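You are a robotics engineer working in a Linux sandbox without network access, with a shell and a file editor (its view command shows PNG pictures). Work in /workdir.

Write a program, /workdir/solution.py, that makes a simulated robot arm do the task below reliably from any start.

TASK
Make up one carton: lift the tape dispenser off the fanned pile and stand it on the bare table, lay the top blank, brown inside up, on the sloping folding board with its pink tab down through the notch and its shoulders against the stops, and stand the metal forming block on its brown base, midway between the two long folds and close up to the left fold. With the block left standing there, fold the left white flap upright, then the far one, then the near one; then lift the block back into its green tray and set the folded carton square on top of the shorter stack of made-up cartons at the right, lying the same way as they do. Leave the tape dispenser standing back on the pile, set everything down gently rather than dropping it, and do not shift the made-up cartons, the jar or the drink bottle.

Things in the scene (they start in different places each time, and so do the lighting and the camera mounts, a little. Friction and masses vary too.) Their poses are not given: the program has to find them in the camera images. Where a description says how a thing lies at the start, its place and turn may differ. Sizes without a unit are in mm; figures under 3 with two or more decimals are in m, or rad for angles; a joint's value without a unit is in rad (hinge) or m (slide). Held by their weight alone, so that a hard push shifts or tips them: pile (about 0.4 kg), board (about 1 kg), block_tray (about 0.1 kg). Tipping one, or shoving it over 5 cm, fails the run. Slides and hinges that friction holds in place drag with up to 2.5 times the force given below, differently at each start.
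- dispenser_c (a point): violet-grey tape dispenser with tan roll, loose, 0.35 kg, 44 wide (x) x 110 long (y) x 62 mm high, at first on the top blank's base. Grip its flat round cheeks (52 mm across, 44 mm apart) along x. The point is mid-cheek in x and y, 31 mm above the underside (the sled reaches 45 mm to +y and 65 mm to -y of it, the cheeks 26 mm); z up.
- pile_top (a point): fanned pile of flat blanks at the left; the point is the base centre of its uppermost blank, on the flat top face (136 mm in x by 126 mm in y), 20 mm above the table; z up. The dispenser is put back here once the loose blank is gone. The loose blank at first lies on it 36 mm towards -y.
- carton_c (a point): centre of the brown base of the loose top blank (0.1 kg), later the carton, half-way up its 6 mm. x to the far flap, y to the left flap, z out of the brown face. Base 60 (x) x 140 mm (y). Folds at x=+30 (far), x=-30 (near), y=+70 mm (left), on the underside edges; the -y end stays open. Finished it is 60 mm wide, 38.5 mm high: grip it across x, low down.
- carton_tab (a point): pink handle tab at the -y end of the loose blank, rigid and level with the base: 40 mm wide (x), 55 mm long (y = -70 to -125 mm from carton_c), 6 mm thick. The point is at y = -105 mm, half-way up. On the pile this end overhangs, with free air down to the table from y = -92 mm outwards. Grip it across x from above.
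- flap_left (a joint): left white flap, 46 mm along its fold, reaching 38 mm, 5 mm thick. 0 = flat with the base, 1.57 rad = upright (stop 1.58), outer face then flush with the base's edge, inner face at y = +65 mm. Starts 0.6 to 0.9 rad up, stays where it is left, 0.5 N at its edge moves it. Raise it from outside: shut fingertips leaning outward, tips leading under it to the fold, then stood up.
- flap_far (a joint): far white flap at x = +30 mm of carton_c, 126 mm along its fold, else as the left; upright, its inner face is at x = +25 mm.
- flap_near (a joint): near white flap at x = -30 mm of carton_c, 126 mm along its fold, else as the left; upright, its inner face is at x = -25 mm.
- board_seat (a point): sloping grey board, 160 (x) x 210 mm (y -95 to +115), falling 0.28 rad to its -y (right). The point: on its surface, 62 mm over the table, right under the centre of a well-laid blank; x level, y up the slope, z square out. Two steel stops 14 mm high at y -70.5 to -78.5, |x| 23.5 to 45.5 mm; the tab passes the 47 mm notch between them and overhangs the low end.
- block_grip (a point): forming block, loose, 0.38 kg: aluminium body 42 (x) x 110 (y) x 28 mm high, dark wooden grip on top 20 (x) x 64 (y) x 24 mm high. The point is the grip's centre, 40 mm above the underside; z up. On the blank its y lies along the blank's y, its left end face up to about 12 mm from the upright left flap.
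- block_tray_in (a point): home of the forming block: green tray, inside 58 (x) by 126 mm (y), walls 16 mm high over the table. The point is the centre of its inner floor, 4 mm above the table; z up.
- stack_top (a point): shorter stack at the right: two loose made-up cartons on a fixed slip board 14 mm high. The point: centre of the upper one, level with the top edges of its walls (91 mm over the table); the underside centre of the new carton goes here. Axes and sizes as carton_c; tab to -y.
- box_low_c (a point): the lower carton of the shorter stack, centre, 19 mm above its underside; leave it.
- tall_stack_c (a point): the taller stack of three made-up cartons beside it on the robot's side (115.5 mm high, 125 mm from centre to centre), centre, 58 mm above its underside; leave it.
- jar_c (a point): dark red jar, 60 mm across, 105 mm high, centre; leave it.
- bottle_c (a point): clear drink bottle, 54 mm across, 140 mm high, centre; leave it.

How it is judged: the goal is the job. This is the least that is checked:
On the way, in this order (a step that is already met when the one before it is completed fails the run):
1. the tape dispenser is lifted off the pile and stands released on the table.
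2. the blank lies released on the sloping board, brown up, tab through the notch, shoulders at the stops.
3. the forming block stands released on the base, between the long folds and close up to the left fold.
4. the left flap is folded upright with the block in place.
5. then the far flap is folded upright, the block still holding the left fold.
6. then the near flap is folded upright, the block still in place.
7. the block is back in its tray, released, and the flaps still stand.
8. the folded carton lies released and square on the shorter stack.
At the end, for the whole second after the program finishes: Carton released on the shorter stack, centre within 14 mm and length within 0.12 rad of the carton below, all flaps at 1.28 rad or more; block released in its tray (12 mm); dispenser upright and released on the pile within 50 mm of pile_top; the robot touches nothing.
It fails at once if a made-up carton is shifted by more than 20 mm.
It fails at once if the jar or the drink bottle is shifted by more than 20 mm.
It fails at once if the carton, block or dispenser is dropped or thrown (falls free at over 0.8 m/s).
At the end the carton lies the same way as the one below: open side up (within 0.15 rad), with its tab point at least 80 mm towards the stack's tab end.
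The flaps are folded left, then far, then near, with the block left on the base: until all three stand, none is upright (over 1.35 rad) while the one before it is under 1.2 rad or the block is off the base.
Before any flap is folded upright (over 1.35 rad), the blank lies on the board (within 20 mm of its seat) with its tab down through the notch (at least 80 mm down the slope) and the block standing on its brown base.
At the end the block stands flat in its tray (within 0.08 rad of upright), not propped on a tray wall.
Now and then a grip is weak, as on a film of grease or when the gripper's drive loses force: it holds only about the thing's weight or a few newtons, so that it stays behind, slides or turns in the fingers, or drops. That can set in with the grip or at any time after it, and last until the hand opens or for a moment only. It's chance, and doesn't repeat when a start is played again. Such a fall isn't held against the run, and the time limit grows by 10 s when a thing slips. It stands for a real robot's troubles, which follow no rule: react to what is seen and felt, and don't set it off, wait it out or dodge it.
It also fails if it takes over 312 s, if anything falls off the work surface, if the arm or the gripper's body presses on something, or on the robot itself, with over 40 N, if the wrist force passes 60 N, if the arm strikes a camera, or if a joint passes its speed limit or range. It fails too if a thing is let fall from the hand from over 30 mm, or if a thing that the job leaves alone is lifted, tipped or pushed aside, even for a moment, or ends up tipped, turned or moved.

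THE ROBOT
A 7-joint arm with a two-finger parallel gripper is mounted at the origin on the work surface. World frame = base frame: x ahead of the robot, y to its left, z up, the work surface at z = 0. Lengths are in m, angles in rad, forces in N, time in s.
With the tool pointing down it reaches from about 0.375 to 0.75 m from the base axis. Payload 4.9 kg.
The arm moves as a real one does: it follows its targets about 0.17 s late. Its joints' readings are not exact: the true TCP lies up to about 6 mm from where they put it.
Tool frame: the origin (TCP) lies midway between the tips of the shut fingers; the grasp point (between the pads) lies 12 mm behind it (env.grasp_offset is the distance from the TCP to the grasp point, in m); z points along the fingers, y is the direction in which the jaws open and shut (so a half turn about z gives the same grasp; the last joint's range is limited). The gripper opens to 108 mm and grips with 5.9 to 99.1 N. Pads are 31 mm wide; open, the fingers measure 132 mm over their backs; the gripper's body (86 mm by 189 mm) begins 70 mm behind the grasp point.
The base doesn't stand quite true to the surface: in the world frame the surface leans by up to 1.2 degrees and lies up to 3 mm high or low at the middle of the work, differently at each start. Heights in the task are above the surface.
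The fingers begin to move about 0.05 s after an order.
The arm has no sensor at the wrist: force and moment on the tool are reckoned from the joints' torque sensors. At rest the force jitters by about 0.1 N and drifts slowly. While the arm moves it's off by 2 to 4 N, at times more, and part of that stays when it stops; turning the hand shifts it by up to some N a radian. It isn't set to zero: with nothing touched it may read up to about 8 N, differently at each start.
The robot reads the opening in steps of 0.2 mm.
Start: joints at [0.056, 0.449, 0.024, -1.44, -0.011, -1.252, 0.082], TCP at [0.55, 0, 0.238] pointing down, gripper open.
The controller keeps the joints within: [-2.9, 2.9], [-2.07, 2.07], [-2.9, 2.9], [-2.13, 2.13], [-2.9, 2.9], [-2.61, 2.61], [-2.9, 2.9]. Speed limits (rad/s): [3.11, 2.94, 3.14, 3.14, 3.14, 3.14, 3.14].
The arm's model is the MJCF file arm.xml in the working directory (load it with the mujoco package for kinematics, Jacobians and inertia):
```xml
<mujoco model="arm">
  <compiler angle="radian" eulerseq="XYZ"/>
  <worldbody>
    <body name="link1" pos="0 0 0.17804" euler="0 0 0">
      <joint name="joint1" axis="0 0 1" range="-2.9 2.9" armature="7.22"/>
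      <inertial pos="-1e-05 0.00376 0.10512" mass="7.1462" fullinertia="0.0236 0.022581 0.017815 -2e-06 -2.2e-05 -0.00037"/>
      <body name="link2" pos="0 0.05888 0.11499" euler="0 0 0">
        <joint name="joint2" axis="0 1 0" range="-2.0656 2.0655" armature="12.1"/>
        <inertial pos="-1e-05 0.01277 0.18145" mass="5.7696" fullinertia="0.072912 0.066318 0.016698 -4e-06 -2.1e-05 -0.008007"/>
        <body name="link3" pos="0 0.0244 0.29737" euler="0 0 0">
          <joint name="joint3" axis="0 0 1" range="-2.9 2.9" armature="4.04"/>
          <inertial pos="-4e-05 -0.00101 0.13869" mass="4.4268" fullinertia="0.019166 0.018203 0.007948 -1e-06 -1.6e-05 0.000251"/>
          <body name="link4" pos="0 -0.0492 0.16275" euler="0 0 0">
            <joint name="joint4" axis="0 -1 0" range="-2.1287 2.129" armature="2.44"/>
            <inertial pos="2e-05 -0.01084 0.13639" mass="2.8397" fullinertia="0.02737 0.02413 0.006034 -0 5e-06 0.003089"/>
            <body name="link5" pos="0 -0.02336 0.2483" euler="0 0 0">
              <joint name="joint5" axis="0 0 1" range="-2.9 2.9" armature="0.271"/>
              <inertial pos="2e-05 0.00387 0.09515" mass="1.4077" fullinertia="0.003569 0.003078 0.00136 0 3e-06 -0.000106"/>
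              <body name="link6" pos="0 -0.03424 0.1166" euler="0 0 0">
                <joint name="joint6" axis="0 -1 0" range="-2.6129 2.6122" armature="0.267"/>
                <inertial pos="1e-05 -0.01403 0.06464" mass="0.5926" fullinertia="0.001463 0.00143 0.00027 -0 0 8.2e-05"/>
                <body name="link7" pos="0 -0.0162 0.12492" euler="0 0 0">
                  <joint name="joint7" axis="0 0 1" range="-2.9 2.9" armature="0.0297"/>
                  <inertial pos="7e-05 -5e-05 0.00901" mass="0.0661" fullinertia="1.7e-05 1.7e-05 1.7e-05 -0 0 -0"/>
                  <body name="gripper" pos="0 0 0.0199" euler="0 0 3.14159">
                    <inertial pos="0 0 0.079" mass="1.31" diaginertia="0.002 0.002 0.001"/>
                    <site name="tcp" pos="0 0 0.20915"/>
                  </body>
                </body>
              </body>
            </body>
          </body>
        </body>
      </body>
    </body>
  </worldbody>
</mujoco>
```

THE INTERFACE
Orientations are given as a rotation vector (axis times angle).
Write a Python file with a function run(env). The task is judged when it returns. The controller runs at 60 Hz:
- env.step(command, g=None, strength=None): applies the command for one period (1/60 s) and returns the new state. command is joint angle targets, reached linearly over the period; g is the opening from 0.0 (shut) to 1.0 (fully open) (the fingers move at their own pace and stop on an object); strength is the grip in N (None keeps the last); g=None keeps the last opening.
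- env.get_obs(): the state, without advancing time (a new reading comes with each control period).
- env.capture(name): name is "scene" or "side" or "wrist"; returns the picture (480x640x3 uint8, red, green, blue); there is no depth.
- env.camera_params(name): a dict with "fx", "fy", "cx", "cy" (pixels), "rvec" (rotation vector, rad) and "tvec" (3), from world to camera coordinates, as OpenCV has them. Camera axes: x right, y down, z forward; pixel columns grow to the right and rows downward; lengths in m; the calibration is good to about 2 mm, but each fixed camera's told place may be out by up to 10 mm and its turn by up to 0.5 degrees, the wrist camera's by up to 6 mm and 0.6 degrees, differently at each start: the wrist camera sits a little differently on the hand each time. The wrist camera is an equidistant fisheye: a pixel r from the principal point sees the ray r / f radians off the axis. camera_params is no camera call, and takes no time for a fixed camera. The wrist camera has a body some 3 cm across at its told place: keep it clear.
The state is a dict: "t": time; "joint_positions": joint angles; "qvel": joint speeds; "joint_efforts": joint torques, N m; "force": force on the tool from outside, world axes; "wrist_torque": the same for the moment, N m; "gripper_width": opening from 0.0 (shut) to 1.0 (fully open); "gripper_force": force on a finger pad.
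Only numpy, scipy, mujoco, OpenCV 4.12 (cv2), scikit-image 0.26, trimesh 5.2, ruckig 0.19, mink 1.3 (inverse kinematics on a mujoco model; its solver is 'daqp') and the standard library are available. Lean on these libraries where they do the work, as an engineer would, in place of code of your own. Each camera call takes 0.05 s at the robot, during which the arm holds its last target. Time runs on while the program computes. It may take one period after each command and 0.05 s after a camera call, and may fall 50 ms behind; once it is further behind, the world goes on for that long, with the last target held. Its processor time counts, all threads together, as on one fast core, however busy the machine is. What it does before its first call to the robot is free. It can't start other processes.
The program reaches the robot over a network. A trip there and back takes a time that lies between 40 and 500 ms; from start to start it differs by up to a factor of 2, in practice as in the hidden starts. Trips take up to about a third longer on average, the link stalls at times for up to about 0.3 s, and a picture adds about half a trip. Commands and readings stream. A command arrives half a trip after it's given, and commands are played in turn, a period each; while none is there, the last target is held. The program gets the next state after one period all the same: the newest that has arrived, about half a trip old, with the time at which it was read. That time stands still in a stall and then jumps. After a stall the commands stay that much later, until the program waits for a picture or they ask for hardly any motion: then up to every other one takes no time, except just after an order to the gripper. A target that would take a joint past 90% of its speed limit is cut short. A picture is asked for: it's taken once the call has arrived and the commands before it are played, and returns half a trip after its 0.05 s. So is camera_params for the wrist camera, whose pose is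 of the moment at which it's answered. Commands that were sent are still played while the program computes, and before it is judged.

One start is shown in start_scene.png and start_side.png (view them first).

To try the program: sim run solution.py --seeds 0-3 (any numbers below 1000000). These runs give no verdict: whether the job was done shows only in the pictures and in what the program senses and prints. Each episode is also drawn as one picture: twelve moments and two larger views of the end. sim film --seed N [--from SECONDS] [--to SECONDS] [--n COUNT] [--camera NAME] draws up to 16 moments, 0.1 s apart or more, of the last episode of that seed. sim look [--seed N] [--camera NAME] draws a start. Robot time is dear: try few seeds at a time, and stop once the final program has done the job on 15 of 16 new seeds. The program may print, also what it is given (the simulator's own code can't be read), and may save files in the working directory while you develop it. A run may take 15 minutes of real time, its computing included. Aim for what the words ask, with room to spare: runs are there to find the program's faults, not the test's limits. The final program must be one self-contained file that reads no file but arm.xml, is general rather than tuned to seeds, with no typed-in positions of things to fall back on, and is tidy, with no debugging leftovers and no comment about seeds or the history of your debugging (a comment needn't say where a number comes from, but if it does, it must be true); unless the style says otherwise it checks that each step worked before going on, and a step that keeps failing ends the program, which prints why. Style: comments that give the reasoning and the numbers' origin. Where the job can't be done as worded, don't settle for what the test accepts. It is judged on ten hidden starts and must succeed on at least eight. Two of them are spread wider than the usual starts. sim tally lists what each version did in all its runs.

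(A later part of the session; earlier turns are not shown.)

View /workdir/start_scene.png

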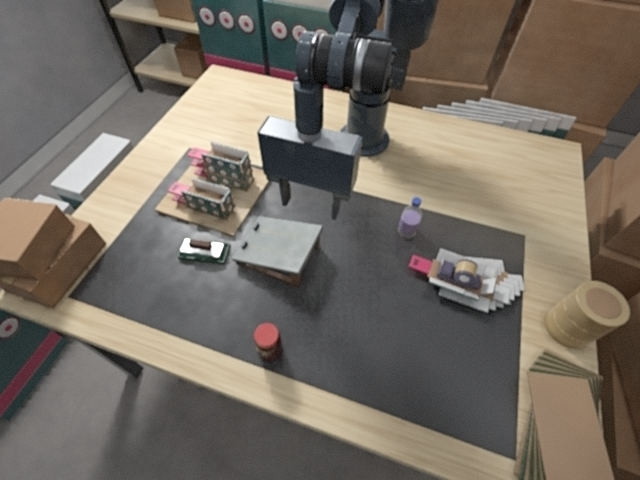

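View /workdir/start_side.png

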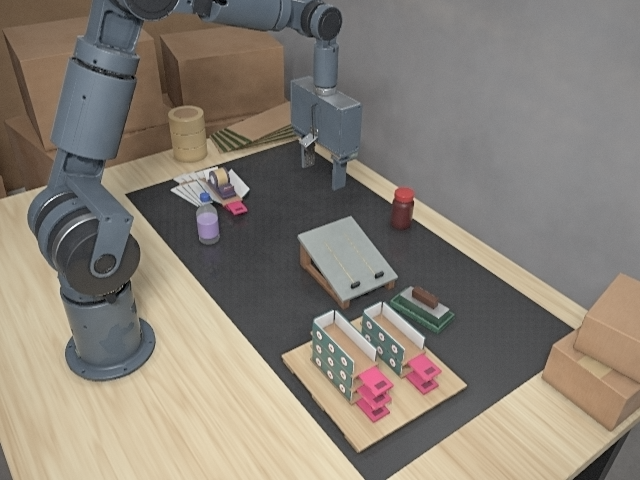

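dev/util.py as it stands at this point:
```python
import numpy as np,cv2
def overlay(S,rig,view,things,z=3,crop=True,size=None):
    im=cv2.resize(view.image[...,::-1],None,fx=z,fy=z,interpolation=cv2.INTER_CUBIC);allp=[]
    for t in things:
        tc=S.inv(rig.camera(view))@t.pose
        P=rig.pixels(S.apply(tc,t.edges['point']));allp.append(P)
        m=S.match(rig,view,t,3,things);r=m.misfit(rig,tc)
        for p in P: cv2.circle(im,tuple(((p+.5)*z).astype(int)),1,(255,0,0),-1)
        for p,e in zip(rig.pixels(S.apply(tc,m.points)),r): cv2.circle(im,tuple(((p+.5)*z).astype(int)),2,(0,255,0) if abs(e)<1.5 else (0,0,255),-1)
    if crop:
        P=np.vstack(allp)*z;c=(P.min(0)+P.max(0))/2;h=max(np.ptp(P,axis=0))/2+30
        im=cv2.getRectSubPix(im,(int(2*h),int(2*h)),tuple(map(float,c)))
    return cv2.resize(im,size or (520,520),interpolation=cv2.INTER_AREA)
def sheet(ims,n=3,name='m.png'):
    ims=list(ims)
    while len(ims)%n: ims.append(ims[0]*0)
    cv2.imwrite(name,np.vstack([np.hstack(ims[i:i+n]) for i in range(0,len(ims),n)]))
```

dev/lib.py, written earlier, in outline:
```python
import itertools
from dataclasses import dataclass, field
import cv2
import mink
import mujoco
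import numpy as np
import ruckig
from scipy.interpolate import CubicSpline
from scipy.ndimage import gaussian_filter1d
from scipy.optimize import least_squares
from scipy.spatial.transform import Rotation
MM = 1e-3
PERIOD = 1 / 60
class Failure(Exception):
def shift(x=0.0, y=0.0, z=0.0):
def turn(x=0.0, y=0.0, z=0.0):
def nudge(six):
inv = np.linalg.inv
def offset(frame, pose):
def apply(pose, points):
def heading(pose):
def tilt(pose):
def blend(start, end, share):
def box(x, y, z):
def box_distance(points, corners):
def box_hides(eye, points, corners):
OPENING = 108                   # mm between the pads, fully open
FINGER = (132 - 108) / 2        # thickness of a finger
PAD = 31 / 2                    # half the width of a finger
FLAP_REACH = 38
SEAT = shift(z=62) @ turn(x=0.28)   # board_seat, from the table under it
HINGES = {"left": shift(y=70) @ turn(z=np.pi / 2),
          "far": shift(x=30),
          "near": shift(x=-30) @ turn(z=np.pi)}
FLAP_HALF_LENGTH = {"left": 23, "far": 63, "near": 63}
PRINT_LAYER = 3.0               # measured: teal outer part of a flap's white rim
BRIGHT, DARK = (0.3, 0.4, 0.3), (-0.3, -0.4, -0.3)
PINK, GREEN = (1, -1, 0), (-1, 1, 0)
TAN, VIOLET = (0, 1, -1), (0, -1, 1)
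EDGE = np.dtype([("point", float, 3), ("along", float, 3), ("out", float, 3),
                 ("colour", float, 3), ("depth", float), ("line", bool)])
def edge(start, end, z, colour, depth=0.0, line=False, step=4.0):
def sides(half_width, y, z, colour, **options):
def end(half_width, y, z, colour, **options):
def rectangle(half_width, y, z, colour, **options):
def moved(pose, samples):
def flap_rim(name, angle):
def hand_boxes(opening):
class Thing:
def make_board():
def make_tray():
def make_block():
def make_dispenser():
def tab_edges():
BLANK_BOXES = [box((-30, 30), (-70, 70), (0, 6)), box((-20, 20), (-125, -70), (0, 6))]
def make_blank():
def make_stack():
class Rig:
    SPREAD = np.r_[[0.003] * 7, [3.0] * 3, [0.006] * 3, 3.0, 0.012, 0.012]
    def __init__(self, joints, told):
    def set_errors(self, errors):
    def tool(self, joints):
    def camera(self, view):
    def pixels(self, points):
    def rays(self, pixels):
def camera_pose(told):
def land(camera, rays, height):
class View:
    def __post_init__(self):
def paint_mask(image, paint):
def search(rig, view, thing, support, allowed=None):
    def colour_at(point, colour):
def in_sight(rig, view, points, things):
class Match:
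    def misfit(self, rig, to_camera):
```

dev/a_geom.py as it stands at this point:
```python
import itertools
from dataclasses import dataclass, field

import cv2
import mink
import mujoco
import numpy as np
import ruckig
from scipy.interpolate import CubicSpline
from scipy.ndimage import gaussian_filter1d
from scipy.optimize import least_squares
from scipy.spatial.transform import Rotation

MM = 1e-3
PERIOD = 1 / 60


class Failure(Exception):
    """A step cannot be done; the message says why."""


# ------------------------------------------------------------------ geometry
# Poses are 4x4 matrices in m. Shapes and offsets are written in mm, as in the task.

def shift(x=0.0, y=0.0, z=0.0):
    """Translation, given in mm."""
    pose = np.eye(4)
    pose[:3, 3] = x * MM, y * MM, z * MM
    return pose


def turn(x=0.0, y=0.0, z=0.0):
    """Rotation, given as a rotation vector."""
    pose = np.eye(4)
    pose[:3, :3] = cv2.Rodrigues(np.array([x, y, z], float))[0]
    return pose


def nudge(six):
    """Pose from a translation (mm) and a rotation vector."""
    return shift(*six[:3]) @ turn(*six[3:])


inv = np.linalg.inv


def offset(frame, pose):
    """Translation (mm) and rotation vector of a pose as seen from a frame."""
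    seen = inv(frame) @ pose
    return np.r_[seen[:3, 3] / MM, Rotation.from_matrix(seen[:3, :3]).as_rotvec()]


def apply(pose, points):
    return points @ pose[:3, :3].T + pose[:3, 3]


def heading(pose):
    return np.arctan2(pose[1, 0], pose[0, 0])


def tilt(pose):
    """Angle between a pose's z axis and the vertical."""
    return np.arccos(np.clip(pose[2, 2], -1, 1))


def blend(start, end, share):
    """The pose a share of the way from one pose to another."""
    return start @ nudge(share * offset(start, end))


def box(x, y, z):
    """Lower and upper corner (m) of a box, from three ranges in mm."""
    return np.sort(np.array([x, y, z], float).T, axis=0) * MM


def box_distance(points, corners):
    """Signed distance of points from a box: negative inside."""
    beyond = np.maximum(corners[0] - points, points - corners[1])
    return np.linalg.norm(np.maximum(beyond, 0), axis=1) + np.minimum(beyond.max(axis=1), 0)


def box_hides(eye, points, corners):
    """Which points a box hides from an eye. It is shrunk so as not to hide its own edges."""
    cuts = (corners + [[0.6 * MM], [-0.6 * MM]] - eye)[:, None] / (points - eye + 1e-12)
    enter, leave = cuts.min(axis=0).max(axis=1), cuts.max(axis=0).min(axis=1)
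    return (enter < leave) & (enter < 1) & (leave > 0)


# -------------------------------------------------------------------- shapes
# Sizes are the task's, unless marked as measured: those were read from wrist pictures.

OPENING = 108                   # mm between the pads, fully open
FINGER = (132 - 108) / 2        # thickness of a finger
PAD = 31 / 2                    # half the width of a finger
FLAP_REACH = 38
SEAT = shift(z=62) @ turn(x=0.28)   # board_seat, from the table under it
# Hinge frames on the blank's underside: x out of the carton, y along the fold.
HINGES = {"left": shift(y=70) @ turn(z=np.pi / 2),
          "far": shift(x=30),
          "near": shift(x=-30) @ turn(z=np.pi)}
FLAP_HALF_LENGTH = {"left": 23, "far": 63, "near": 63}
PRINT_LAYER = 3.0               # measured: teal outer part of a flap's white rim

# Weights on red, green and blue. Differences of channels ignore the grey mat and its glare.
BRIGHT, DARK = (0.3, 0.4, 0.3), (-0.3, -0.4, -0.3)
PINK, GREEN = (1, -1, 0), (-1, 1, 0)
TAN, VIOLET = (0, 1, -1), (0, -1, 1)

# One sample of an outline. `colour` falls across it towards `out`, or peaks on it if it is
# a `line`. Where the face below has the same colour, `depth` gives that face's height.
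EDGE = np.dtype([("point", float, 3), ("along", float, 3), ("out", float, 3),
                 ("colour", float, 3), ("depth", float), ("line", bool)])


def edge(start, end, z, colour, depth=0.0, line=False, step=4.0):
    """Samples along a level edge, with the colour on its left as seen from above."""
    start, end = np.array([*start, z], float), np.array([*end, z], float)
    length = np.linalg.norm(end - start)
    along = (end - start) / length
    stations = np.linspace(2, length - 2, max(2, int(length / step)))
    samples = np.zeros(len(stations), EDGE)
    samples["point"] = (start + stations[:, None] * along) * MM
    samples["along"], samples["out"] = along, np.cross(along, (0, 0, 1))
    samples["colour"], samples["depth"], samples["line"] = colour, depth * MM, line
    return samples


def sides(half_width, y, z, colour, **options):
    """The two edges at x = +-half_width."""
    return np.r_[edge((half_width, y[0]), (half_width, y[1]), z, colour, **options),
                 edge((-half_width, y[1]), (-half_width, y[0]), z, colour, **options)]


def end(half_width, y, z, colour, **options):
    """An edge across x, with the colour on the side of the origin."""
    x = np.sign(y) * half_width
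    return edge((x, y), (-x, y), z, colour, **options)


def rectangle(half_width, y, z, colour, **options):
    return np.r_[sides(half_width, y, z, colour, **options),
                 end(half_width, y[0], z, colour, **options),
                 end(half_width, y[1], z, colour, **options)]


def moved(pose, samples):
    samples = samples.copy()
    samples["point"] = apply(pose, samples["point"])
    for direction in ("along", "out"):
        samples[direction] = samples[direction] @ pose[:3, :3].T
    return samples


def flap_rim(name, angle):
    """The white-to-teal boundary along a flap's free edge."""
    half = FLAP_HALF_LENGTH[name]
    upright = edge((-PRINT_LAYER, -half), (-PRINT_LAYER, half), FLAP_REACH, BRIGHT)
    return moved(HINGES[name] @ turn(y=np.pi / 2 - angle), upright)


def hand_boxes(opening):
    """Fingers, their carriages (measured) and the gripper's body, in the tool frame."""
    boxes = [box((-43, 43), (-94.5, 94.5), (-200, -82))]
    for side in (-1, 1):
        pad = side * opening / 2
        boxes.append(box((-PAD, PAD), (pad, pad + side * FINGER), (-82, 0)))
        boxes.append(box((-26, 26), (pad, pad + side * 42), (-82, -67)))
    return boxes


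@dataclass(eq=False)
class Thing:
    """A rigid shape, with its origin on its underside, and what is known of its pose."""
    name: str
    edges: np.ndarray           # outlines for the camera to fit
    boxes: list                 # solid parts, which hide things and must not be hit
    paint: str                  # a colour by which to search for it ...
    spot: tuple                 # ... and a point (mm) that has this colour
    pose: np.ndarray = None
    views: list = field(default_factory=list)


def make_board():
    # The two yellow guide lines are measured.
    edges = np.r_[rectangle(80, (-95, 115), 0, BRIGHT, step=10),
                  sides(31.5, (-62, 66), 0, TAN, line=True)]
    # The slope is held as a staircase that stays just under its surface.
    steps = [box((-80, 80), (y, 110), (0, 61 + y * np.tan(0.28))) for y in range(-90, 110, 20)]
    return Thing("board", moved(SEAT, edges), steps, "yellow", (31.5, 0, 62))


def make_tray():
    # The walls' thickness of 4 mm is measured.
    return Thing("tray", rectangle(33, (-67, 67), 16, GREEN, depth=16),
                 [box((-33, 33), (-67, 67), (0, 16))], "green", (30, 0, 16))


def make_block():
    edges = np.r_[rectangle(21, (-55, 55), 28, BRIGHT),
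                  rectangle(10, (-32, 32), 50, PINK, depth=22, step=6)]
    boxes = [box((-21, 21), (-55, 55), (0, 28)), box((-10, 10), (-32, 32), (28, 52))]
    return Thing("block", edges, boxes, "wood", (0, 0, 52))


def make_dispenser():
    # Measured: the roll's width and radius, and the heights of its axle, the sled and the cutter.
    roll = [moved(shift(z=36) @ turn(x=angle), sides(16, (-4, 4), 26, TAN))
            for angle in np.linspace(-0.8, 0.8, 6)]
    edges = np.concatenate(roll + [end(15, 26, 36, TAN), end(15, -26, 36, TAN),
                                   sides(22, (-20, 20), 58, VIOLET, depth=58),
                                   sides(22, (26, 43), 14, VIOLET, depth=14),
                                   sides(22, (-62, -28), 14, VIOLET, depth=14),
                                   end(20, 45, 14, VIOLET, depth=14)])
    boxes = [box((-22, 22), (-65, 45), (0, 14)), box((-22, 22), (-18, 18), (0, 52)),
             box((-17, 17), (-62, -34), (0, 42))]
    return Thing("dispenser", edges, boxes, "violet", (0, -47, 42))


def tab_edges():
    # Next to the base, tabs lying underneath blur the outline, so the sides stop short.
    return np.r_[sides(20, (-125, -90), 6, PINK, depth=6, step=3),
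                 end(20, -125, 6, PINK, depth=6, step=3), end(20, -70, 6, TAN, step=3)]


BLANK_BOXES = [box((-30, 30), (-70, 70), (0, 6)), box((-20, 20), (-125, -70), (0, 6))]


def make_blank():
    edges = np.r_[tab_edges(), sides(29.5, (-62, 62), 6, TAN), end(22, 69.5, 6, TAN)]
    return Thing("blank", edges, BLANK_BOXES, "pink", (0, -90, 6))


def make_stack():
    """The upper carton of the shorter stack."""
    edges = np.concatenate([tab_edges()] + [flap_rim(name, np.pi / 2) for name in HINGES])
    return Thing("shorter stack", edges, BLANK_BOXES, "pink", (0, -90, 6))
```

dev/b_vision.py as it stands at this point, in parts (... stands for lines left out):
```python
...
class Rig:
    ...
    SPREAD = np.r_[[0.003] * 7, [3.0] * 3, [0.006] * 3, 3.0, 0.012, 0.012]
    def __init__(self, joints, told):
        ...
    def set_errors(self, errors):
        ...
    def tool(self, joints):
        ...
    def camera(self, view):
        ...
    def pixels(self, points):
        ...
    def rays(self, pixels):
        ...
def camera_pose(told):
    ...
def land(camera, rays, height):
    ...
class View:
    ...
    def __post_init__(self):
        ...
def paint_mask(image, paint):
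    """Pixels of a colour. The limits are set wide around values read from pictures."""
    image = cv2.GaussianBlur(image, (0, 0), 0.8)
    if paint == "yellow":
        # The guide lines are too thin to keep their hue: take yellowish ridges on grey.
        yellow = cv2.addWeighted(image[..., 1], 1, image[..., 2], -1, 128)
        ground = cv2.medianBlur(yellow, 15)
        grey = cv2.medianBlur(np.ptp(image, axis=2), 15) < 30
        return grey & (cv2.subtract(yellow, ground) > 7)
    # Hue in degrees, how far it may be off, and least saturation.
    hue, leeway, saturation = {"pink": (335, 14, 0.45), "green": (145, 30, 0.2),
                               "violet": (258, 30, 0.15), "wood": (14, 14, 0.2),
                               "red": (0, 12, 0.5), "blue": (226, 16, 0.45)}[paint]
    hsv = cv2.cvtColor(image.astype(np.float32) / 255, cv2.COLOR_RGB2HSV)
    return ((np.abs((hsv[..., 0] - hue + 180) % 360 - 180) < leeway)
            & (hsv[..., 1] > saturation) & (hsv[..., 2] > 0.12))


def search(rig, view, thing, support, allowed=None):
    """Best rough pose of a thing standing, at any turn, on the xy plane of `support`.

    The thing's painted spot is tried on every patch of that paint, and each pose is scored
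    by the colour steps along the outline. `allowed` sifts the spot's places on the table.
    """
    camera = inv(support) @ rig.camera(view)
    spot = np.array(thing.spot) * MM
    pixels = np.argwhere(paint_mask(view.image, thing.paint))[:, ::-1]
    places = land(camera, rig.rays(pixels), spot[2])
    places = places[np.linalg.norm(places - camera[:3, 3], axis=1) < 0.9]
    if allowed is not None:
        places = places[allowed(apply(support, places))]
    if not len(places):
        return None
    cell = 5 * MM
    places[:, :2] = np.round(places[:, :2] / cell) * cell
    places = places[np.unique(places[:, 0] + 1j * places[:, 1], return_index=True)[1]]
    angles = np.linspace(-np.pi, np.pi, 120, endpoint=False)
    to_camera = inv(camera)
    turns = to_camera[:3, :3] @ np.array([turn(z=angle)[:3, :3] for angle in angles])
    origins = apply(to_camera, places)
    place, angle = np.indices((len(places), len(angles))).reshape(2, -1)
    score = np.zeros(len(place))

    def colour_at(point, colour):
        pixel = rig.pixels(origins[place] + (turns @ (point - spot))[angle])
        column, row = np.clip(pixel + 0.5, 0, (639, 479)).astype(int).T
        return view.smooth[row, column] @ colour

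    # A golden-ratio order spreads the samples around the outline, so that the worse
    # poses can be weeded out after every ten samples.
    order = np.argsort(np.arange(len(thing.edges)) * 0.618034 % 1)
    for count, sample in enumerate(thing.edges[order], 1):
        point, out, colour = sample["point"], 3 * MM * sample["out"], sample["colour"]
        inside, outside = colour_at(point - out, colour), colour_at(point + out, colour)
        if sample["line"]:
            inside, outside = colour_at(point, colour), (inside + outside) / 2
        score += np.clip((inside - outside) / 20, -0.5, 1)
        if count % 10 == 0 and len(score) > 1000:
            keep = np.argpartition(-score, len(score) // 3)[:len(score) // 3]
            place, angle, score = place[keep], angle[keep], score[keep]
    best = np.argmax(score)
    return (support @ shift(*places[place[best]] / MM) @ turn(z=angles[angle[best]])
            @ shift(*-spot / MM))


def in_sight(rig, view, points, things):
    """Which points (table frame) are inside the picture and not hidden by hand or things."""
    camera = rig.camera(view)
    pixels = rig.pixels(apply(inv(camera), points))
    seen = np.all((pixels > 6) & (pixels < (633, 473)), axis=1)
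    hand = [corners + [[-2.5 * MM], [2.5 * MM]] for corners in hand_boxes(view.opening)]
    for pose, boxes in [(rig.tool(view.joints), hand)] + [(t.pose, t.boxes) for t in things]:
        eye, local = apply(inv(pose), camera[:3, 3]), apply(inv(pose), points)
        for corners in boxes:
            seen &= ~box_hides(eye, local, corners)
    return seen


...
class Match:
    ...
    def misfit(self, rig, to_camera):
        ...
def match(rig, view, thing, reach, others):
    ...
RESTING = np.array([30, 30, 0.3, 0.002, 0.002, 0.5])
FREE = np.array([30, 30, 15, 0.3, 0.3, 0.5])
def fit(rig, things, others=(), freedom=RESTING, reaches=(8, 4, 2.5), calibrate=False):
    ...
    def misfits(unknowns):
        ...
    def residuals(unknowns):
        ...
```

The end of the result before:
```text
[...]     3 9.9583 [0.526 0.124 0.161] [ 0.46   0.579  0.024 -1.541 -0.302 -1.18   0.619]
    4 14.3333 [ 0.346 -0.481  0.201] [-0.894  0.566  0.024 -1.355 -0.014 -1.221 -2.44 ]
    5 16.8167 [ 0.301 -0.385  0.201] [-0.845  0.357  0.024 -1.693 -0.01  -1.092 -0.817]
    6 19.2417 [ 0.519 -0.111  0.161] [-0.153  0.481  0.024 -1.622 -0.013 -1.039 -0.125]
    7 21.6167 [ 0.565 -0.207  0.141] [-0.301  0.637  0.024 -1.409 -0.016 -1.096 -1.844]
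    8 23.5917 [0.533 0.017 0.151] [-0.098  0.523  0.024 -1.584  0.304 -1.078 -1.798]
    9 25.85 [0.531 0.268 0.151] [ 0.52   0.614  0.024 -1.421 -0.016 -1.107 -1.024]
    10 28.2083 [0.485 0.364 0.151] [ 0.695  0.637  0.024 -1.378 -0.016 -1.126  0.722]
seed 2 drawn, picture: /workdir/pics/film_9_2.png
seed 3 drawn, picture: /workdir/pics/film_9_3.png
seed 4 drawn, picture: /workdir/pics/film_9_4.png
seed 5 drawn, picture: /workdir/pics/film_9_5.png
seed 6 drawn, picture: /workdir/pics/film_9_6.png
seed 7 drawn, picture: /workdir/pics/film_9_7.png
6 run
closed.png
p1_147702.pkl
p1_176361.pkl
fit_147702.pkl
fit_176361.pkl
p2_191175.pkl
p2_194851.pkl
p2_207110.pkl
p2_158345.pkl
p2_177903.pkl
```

```bash
cd /workdir; python -c "
import cv2,numpy as np,pickle,glob,sys
sys.path.insert(0,'dev');from util import *
ims=[]
for f in sorted(glob.glob('d/p2_*')):
    F,V,P=pickle.load(open(f,'rb'));ims+=[V[0][0][:360,:,::-1],F[2][0][60:420,:,::-1],F[3][0][110:470,:,::-1]]
sheet(ims)"
```

View /workdir/m.png

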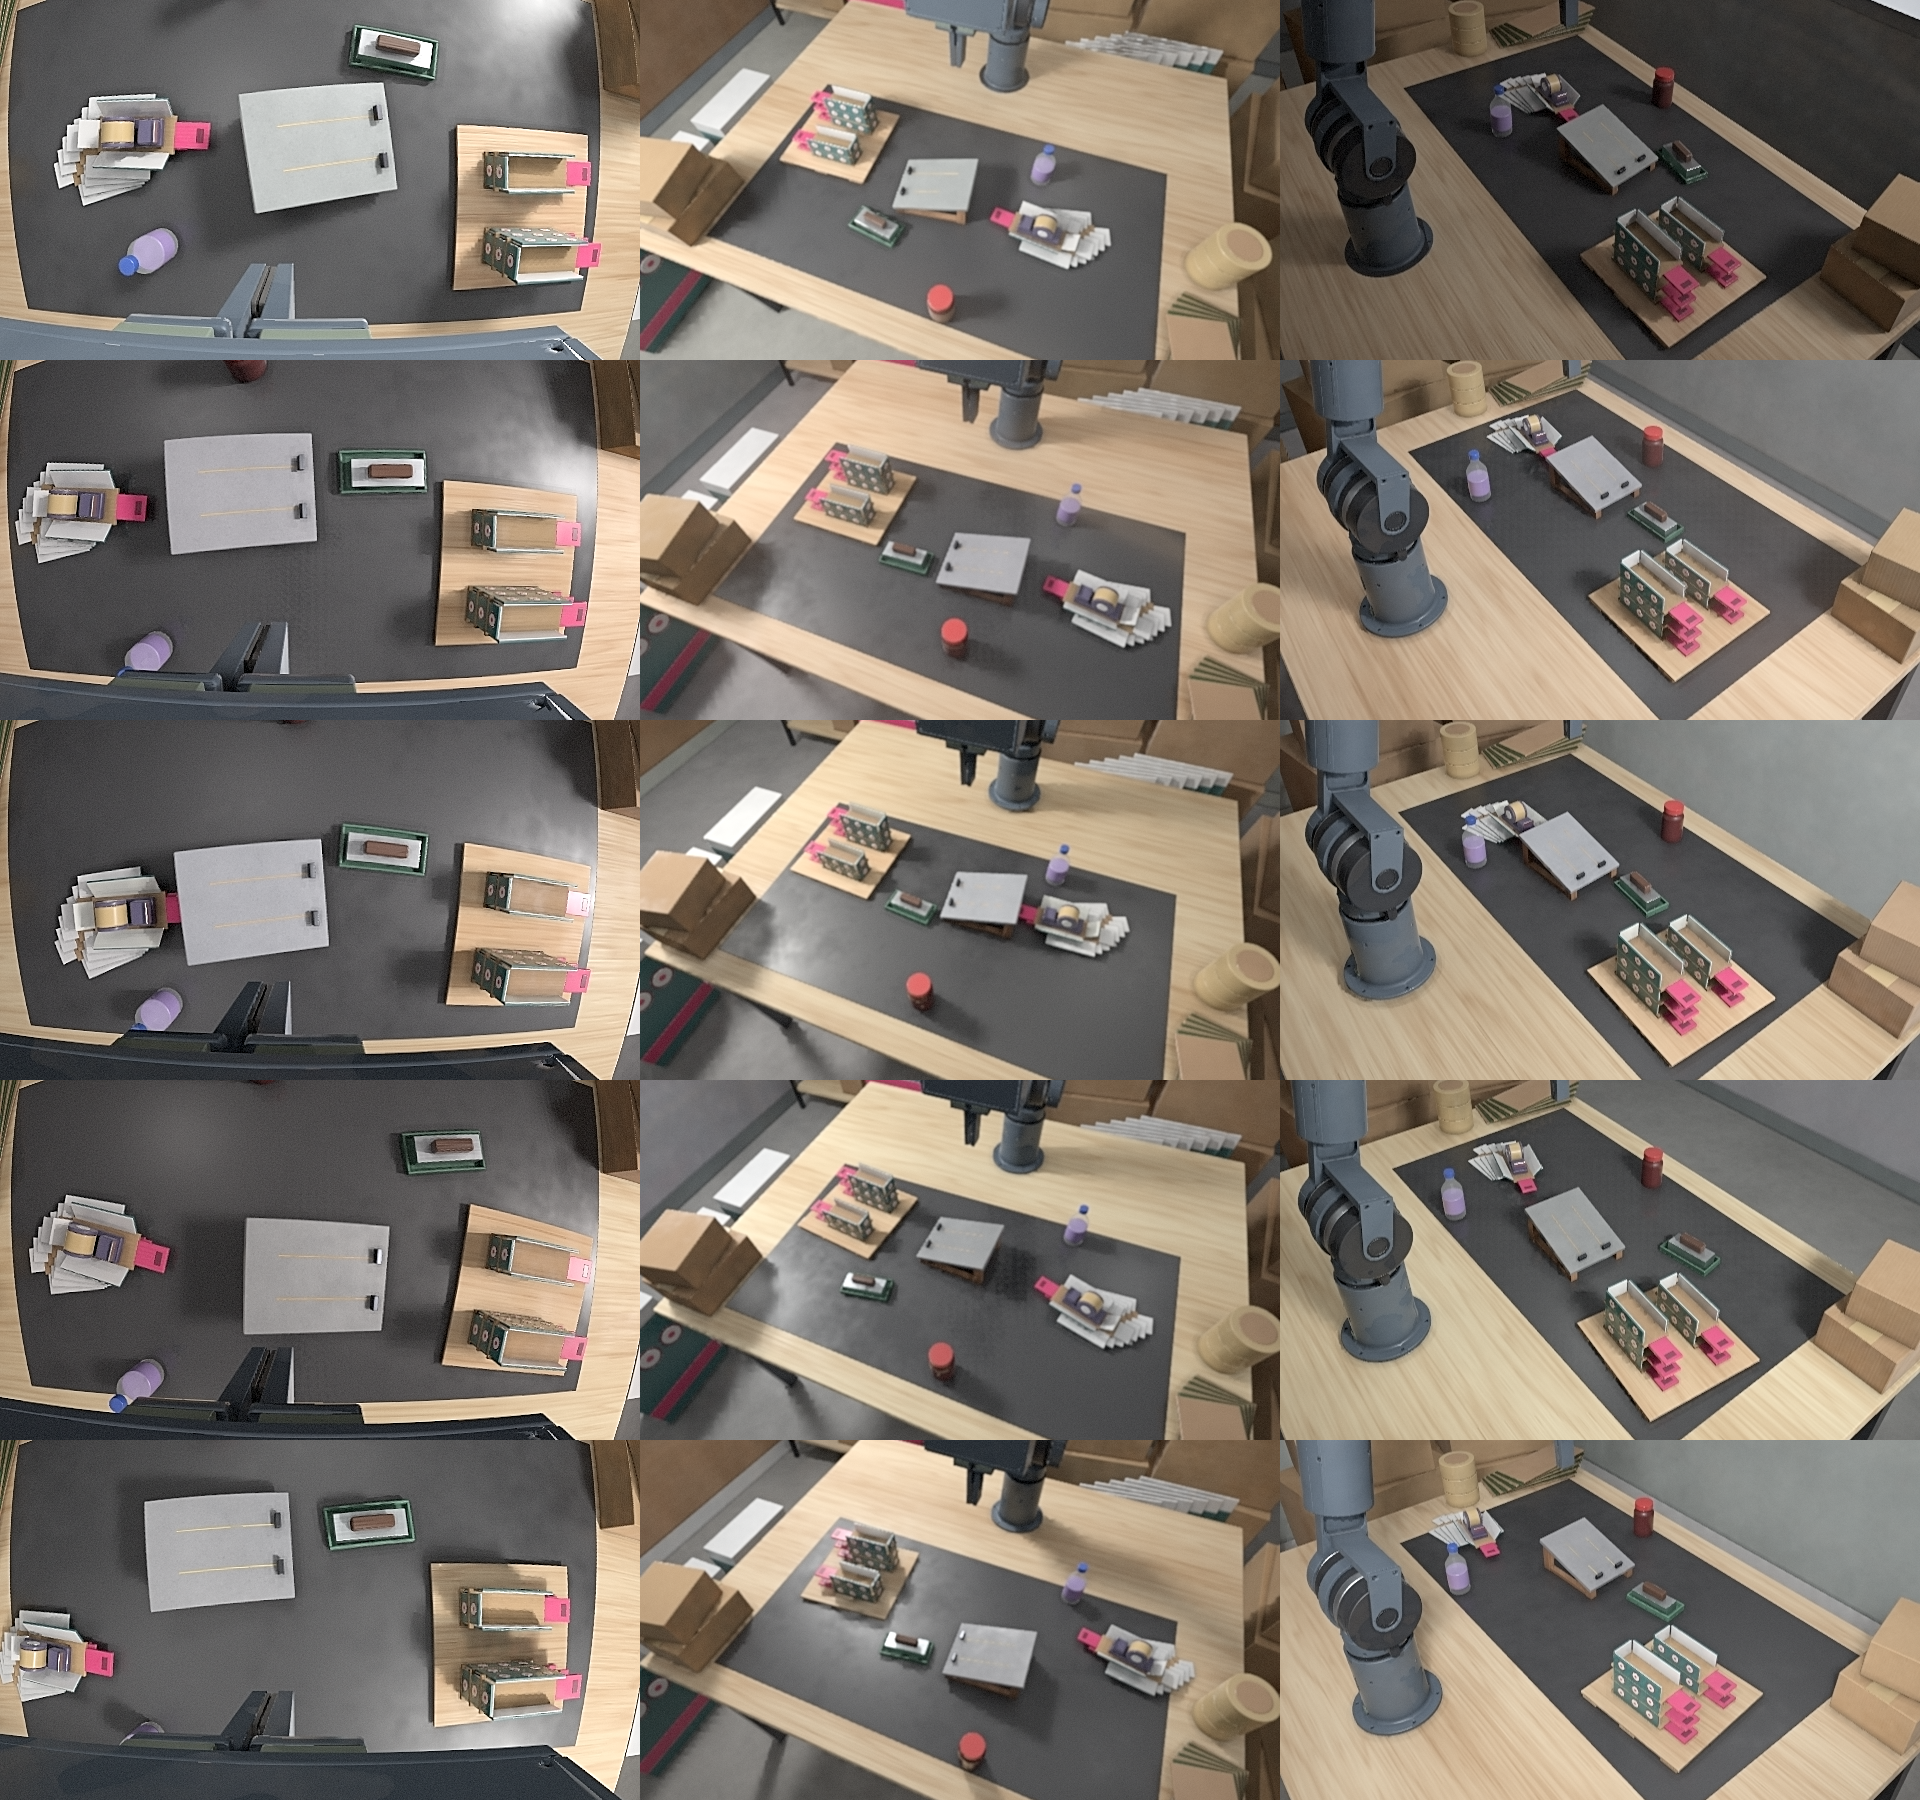

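```bash
cd /workdir; python - <<'E'
import re
s=open('dev/a_geom.py').read()
s=s.replace('''    paint: str                  # a colour by which to search for it ...
    spot: tuple                 # ... and a point (mm) that has this colour
''','''    spots: dict                 # colours to search for, each with a point (mm) that has it
''')
s=s.replace('"yellow", (31.5, 0, 62))','{"yellow": (31, 0, 62)})').replace('sides(31.5, (-62, 66), 0,','sides(31, (-62, 66), 0.3,')
s=s.replace('"green", (30, 0, 16))','{"green": (30, 0, 16)})').replace('"wood", (0, 0, 52))','{"wood": (0, 0, 52)})').replace('"violet", (0, -47, 42))','{"violet": (0, -47, 42)})').replace('"pink", (0, -90, 6))','{"pink": (0, -85, 6)})')
s=s.replace('rectangle(10, (-32, 32), 50, PINK, depth=22, step=6)]','sides(10, (-29, 29), 49, DARK, depth=20),\n                  end(7, -32, 49, DARK, depth=20), end(7, 32, 49, DARK, depth=20)]')
s+='''TALLER_STACK = shift(-125, 0, 38.5)     # its top carton, from that of the shorter stack


def make_both_stacks():
    """The stacks look alike, so they are searched for as a pair."""
    pair = make_stack()
    pair.edges = np.r_[pair.edges, moved(TALLER_STACK, pair.edges)]
    pair.spots["teal"] = (0, 69, 38)    # glare can bleach the tabs
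    return pair


'''
open('dev/a_geom.py','w').write(s)
s=open('dev/b_vision.py').read()
a=s.index('def search');b=s.index('    # A golden')
s=s[:a]+'''def search(rig, view, thing, support, allowed=None):
    """Best rough pose of a thing standing, at any turn, on the xy plane of `support`.

    The thing's painted spots are tried on every patch of their paint, and each pose is scored
    by the colour steps along the outline. `allowed` sifts the places that the thing may have.
    """
    camera = inv(support) @ rig.camera(view)
    angles = np.linspace(-np.pi, np.pi, 120, endpoint=False)
    turns = Rotation.from_rotvec(np.outer(angles, (0, 0, 1))).as_matrix()
    places, cell = [], 5 * MM
    for paint, spot in thing.spots.items():
        pixels = np.argwhere(paint_mask(view.image, paint))[:, ::-1]
        patches = land(camera, rig.rays(pixels), spot[2] * MM)
        patches = patches[np.linalg.norm(patches - camera[:3, 3], axis=1) < 0.9]
        patches[:, :2] = np.round(patches[:, :2] / cell) * cell
        patches = patches[np.unique(patches[:, 0] + 1j * patches[:, 1], return_index=True)[1]]
        places.append((patches[:, None] - turns @ spot * MM).reshape(-1, 3))
    place = np.concatenate(places)
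    angle = np.arange(len(place)) % len(angles)
    if allowed is not None:
        keep = allowed(apply(support, place))
        place, angle = place[keep], angle[keep]
    if not len(place):
        return None
    score = np.zeros(len(place))

    def colour_at(point, colour):
        pixel = rig.pixels(apply(inv(camera), place + (turns @ point)[angle]))
        column, row = np.clip(pixel + 0.5, 0, (639, 479)).astype(int).T
        return view.smooth[row, column] @ colour

'''+s[b:]
a=s.index('    return (support @ shift(*places');b=s.index('def in_sight')
s=s[:a]+'    return support @ shift(*place[best] / MM) @ turn(z=angles[angle[best]])\n\n\n'+s[b:]
s=s.replace('"pink": (335, 14, 0.45), "green": (145, 30, 0.2),','"pink": (332, 18, 0.2), "green": (145, 30, 0.15),\n                               "teal": (170, 35, 0.2),')
open('dev/b_vision.py','w').write(s)
E
cat > dev/t2.py <<'E'
import sys,pickle,time,glob;sys.path[:0]=['.','dev']
import lib as S;from lib import *;from util import *
np.set_printoptions(precision=3,suppress=True,linewidth=170)
ims=[];tips=[]
near=lambda P,r:(lambda p:np.linalg.norm(p[:,:2]-P[:2,3],axis=1)<r)
for f in sorted(glob.glob('d/p2_*')):
    D,_=pickle.load(open('d/p1_147702.pkl','rb'));rig=Rig(D[2]['q'],D[2]['c'])
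    F,V,P=pickle.load(open(f,'rb'));V=[View(*v) for v in V];print(f)
    T=b,tr,bk,bl,di,st=[make_board(),make_tray(),make_block(),make_blank(),make_dispenser(),make_stack()]
    b.pose=search(rig,V[2],b,np.eye(4),near(P[0],.05));b.views=[V[2]];fit(rig,[b]);b.views=[V[i] for i in (0,1,2,3,8)]
    print(fit(rig,[b],reaches=(24,12,6,3),calibrate=True));print(rig.errors*np.r_[[1000]*7,1,1,1,[1000]*3,1,1000,1000])
    t0=time.time();p=search(rig,V[0],make_both_stacks(),shift(z=52.5),lambda p:p[:,1]<b.pose[1,3]-.1);print(p[:3,3],time.time()-t0)
    for t,z,vs,p in [(tr,0,(7,6),P[1]),(bk,4,(7,6),P[1]),(di,26,(9,10),P[2]),(bl,20,(9,10),P[2]),(st,52.5,(4,5),p)]:
        t.pose=search(rig,V[vs[0]],t,shift(z=z),near(p,.06));t.views=[V[i] for i in vs];fit(rig,[t])
    t0=time.time();print(np.array(fit(rig,T,reaches=(8,4,2.5),calibrate=True)),time.time()-t0);print(rig.errors*np.r_[[1000]*7,1,1,1,[1000]*3,1,1000,1000])
    for t in T:
        print('  ',t.name,offset(np.eye(4),t.pose),[(V.index(v),round(float(np.median(abs(match(rig,v,t,3,T).misfit(rig,inv(rig.camera(v))@t.pose)))),2)) for v in t.views])
    ims+=[overlay(S,rig,V[9],[bl,di],size=(400,400)),overlay(S,rig,V[10],[di],size=(400,400)),overlay(S,rig,V[4],[st],size=(400,400))]
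    for v in (V[2],):
        im=cv2.resize(v.image[...,::-1],None,fx=5,fy=5,interpolation=cv2.INTER_CUBIC)
        for y in(-12,0,12):
            for z in (0,-10,-20):cv2.circle(im,tuple(((rig.pixels(apply(inv(rig.mount),np.array([15.5,y,z])*MM))+.5)*5).astype(int)),2,(0,0,255),-1)
        c=((rig.pixels(apply(inv(rig.mount),np.array([15.5,0,0])*MM))+.5)*5).astype(int)
        ims.append(im[c[1]-100:c[1]+300,c[0]-200:c[0]+200])
    pickle.dump((rig.errors,[t.pose for t in T]),open(f.replace('p2_','fit2_'),'wb'))
sheet(ims,4)
E
cat dev/a_geom.py dev/b_vision.py dev/c_arm.py > dev/lib.py; OMP_NUM_THREADS=1 python dev/t2.py
```

View /workdir/m.png

```text
d/p2_158345.pkl
[np.float64(0.9890710382513661)]
[-0.012  0.032  0.396  3.1   -1.236  4.149 -0.831 -2.804 -0.414  0.615  2.623  3.553 -1.687 -0.202 -0.206 -5.433]
[ 0.516 -0.375  0.053] 0.27042150497436523
[0.991 1.    1.    0.808 0.967 0.955] 0.796586275100708
[  0.018  -0.815  -0.737   3.321  -0.801   4.14   -0.897  -3.301  -0.515   1.169   2.767   5.048  -1.448  -0.694  -0.208 -11.012]
   board [547.577 -52.474   0.075  -0.     -0.001   0.141] [(0, 0.35), (1, 0.84), (2, 0.54), (3, 0.53), (8, 0.79)]
   tray [ 694.512 -154.643    0.45    -0.      -0.       3.018] [(7, 0.21), (6, 0.25)]
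   block [ 694.888 -152.62     3.63     0.001    0.001    2.997] [(7, 0.12), (6, 0.1)]
   blank [574.283 251.295  20.531  -0.001   0.     -0.095] [(9, 0.62), (10, 0.53)]
   dispenser [575.22  263.829  25.706  -0.002   0.005  -0.055] [(9, 0.36), (10, 0.28)]
   shorter stack [ 517.955 -370.004   52.394    0.       0.       0.05 ] [(4, 0.09), (5, 0.21)]
d/p2_177903.pkl
[np.float64(1.0)]
[ 0.008  0.474 -1.053  3.8   -1.379  5.717  0.207  1.283  0.234 -1.838  4.77  -1.264  0.175  0.408 -7.28  10.979]
[ 0.52  -0.355  0.053] 0.28059935569763184
[0.993 1.    1.    0.856 0.978 0.971] 0.8048233985900879
[ -0.052  -0.809  -0.074   3.312  -1.264   5.074   0.633   1.371   0.315  -1.349   4.988  -1.912   1.727   0.012 -12.044   7.22 ]
   board [569.463  58.836  -0.394   0.     -0.001   0.048] [(0, 0.24), (1, 0.75), (2, 0.44), (3, 0.6), (8, 0.43)]
   tray [ 600.717 -137.667    0.467   -0.      -0.      -3.096] [(7, 0.13), (6, 0.19)]
   block [ 597.143 -141.657    3.508   -0.       0.       0.045] [(7, 0.33), (6, 0.31)]
   blank [569.54  355.953  20.403  -0.001   0.     -0.138] [(9, 0.77), (10, 0.66)]
   dispenser [572.729 373.312  26.113  -0.001   0.003  -0.16 ] [(9, 0.22), (10, 0.2)]
   shorter stack [ 518.758 -355.157   51.937    0.002   -0.       0.026] [(4, 0.12), (5, 0.13)]
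d/p2_191175.pkl
[np.float64(0.9981818181818182)]
[ 0.007  0.041  0.096  3.257 -1.339  4.734 -0.302 -1.572  0.594 -0.498  2.679  5.016  0.407  3.449 -0.337 23.214]
[ 0.37  -0.405  0.053] 0.269148588180542
[0.996 0.985 1.    0.697 0.978 0.475] 1.6263670921325684
[ 0.005  0.039  0.999  3.582 -1.101  4.621 -0.149 -1.856  0.267 -0.345  2.076  5.27   1.211  3.849  1.159 17.594]
   board [497.034  42.513  -0.183   0.001  -0.003   0.076] [(0, 0.35), (1, 0.7), (2, 0.45), (3, 0.53), (8, 0.74)]
   tray [ 570.65  -138.647    0.433    0.       0.      -0.082] [(7, 0.14), (6, 0.2)]
   block [ 569.35  -135.724    3.312    0.001    0.001    3.059] [(7, 0.48), (6, 0.43)]
   blank [479.755 270.179  20.353  -0.      0.      0.013] [(9, 0.58), (10, 0.53)]
   dispenser [480.603 282.645  25.832  -0.001   0.002   0.016] [(9, 0.15), (10, 0.12)]
   shorter stack [ 385.114 -377.872   52.725   -0.001   -0.001   -0.035] [(4, 0.39), (5, 0.31)]
d/p2_194851.pkl
[np.float64(1.0)]
[-0.015  0.475  0.007  3.601 -1.725  4.46  -1.405 -0.894 -3.096 -5.206  0.753 -3.874 -6.018  2.329 -6.58   6.168]
[ 0.509 -0.38   0.053] 0.22803878784179688
[0.998 1.    0.981 0.799 0.967 0.906] 0.7451989650726318
[-0.001 -2.526 -0.839  2.721 -0.985  5.501 -1.312 -1.463 -3.885 -4.666 -0.905 -2.514 -5.065  2.064 -6.497  5.219]
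   board [473.218 -45.109  -0.122   0.     -0.002  -0.048] [(0, 0.36), (1, 0.62), (2, 0.59), (3, 0.52), (8, 0.64)]
   tray [ 675.237 -233.352    0.297    0.      -0.       0.154] [(7, 0.22), (6, 0.26)]
   block [ 677.957 -234.585    3.333   -0.001    0.      -2.99 ] [(7, 0.25), (6, 0.21)]
   blank [533.851 324.633  19.936  -0.001   0.     -0.292] [(9, 0.52), (10, 0.51)]
   dispenser [539.958 345.19   25.906  -0.002   0.002  -0.335] [(9, 0.24), (10, 0.2)]
   shorter stack [ 511.04  -382.78    52.057    0.002   -0.      -0.095] [(4, 0.13), (5, 0.32)]
d/p2_207110.pkl
[np.float64(0.9960474308300395)]
[-0.006 -1.509 -0.466  3.562 -0.781  3.227 -1.005 -2.373  4.068 -4.58  -3.221  0.161 -3.688  0.399 -8.441 -3.506]
[ 0.516 -0.335  0.053] 0.4431273937225342
[0.988 1.    1.    0.749 0.957 1.   ] 0.8182685375213623
[ -0.008  -4.996   0.14    2.984  -1.5     2.534  -1.548  -2.324   5.444  -4.235   0.454   0.783  -5.94   -0.71  -10.545   3.859]
   board [593.535  95.688  -0.08    0.     -0.001   0.069] [(0, 0.16), (1, 0.48), (2, 0.42), (3, 0.45), (8, 0.39)]
   tray [ 636.775 -113.265    0.499    0.      -0.       0.152] [(7, 0.18), (6, 0.24)]
   block [ 633.28  -112.367    3.536   -0.       0.002    0.136] [(7, 0.15), (6, 0.12)]
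   blank [440.434 434.344  19.883  -0.001   0.     -0.175] [(9, 0.54), (10, 0.73)]
   dispenser [444.247 460.744  25.861  -0.001   0.     -0.203] [(9, 0.19), (10, 0.17)]
   shorter stack [ 516.297 -331.066   51.439    0.002   -0.       0.052] [(4, 0.15), (5, 0.11)]
```

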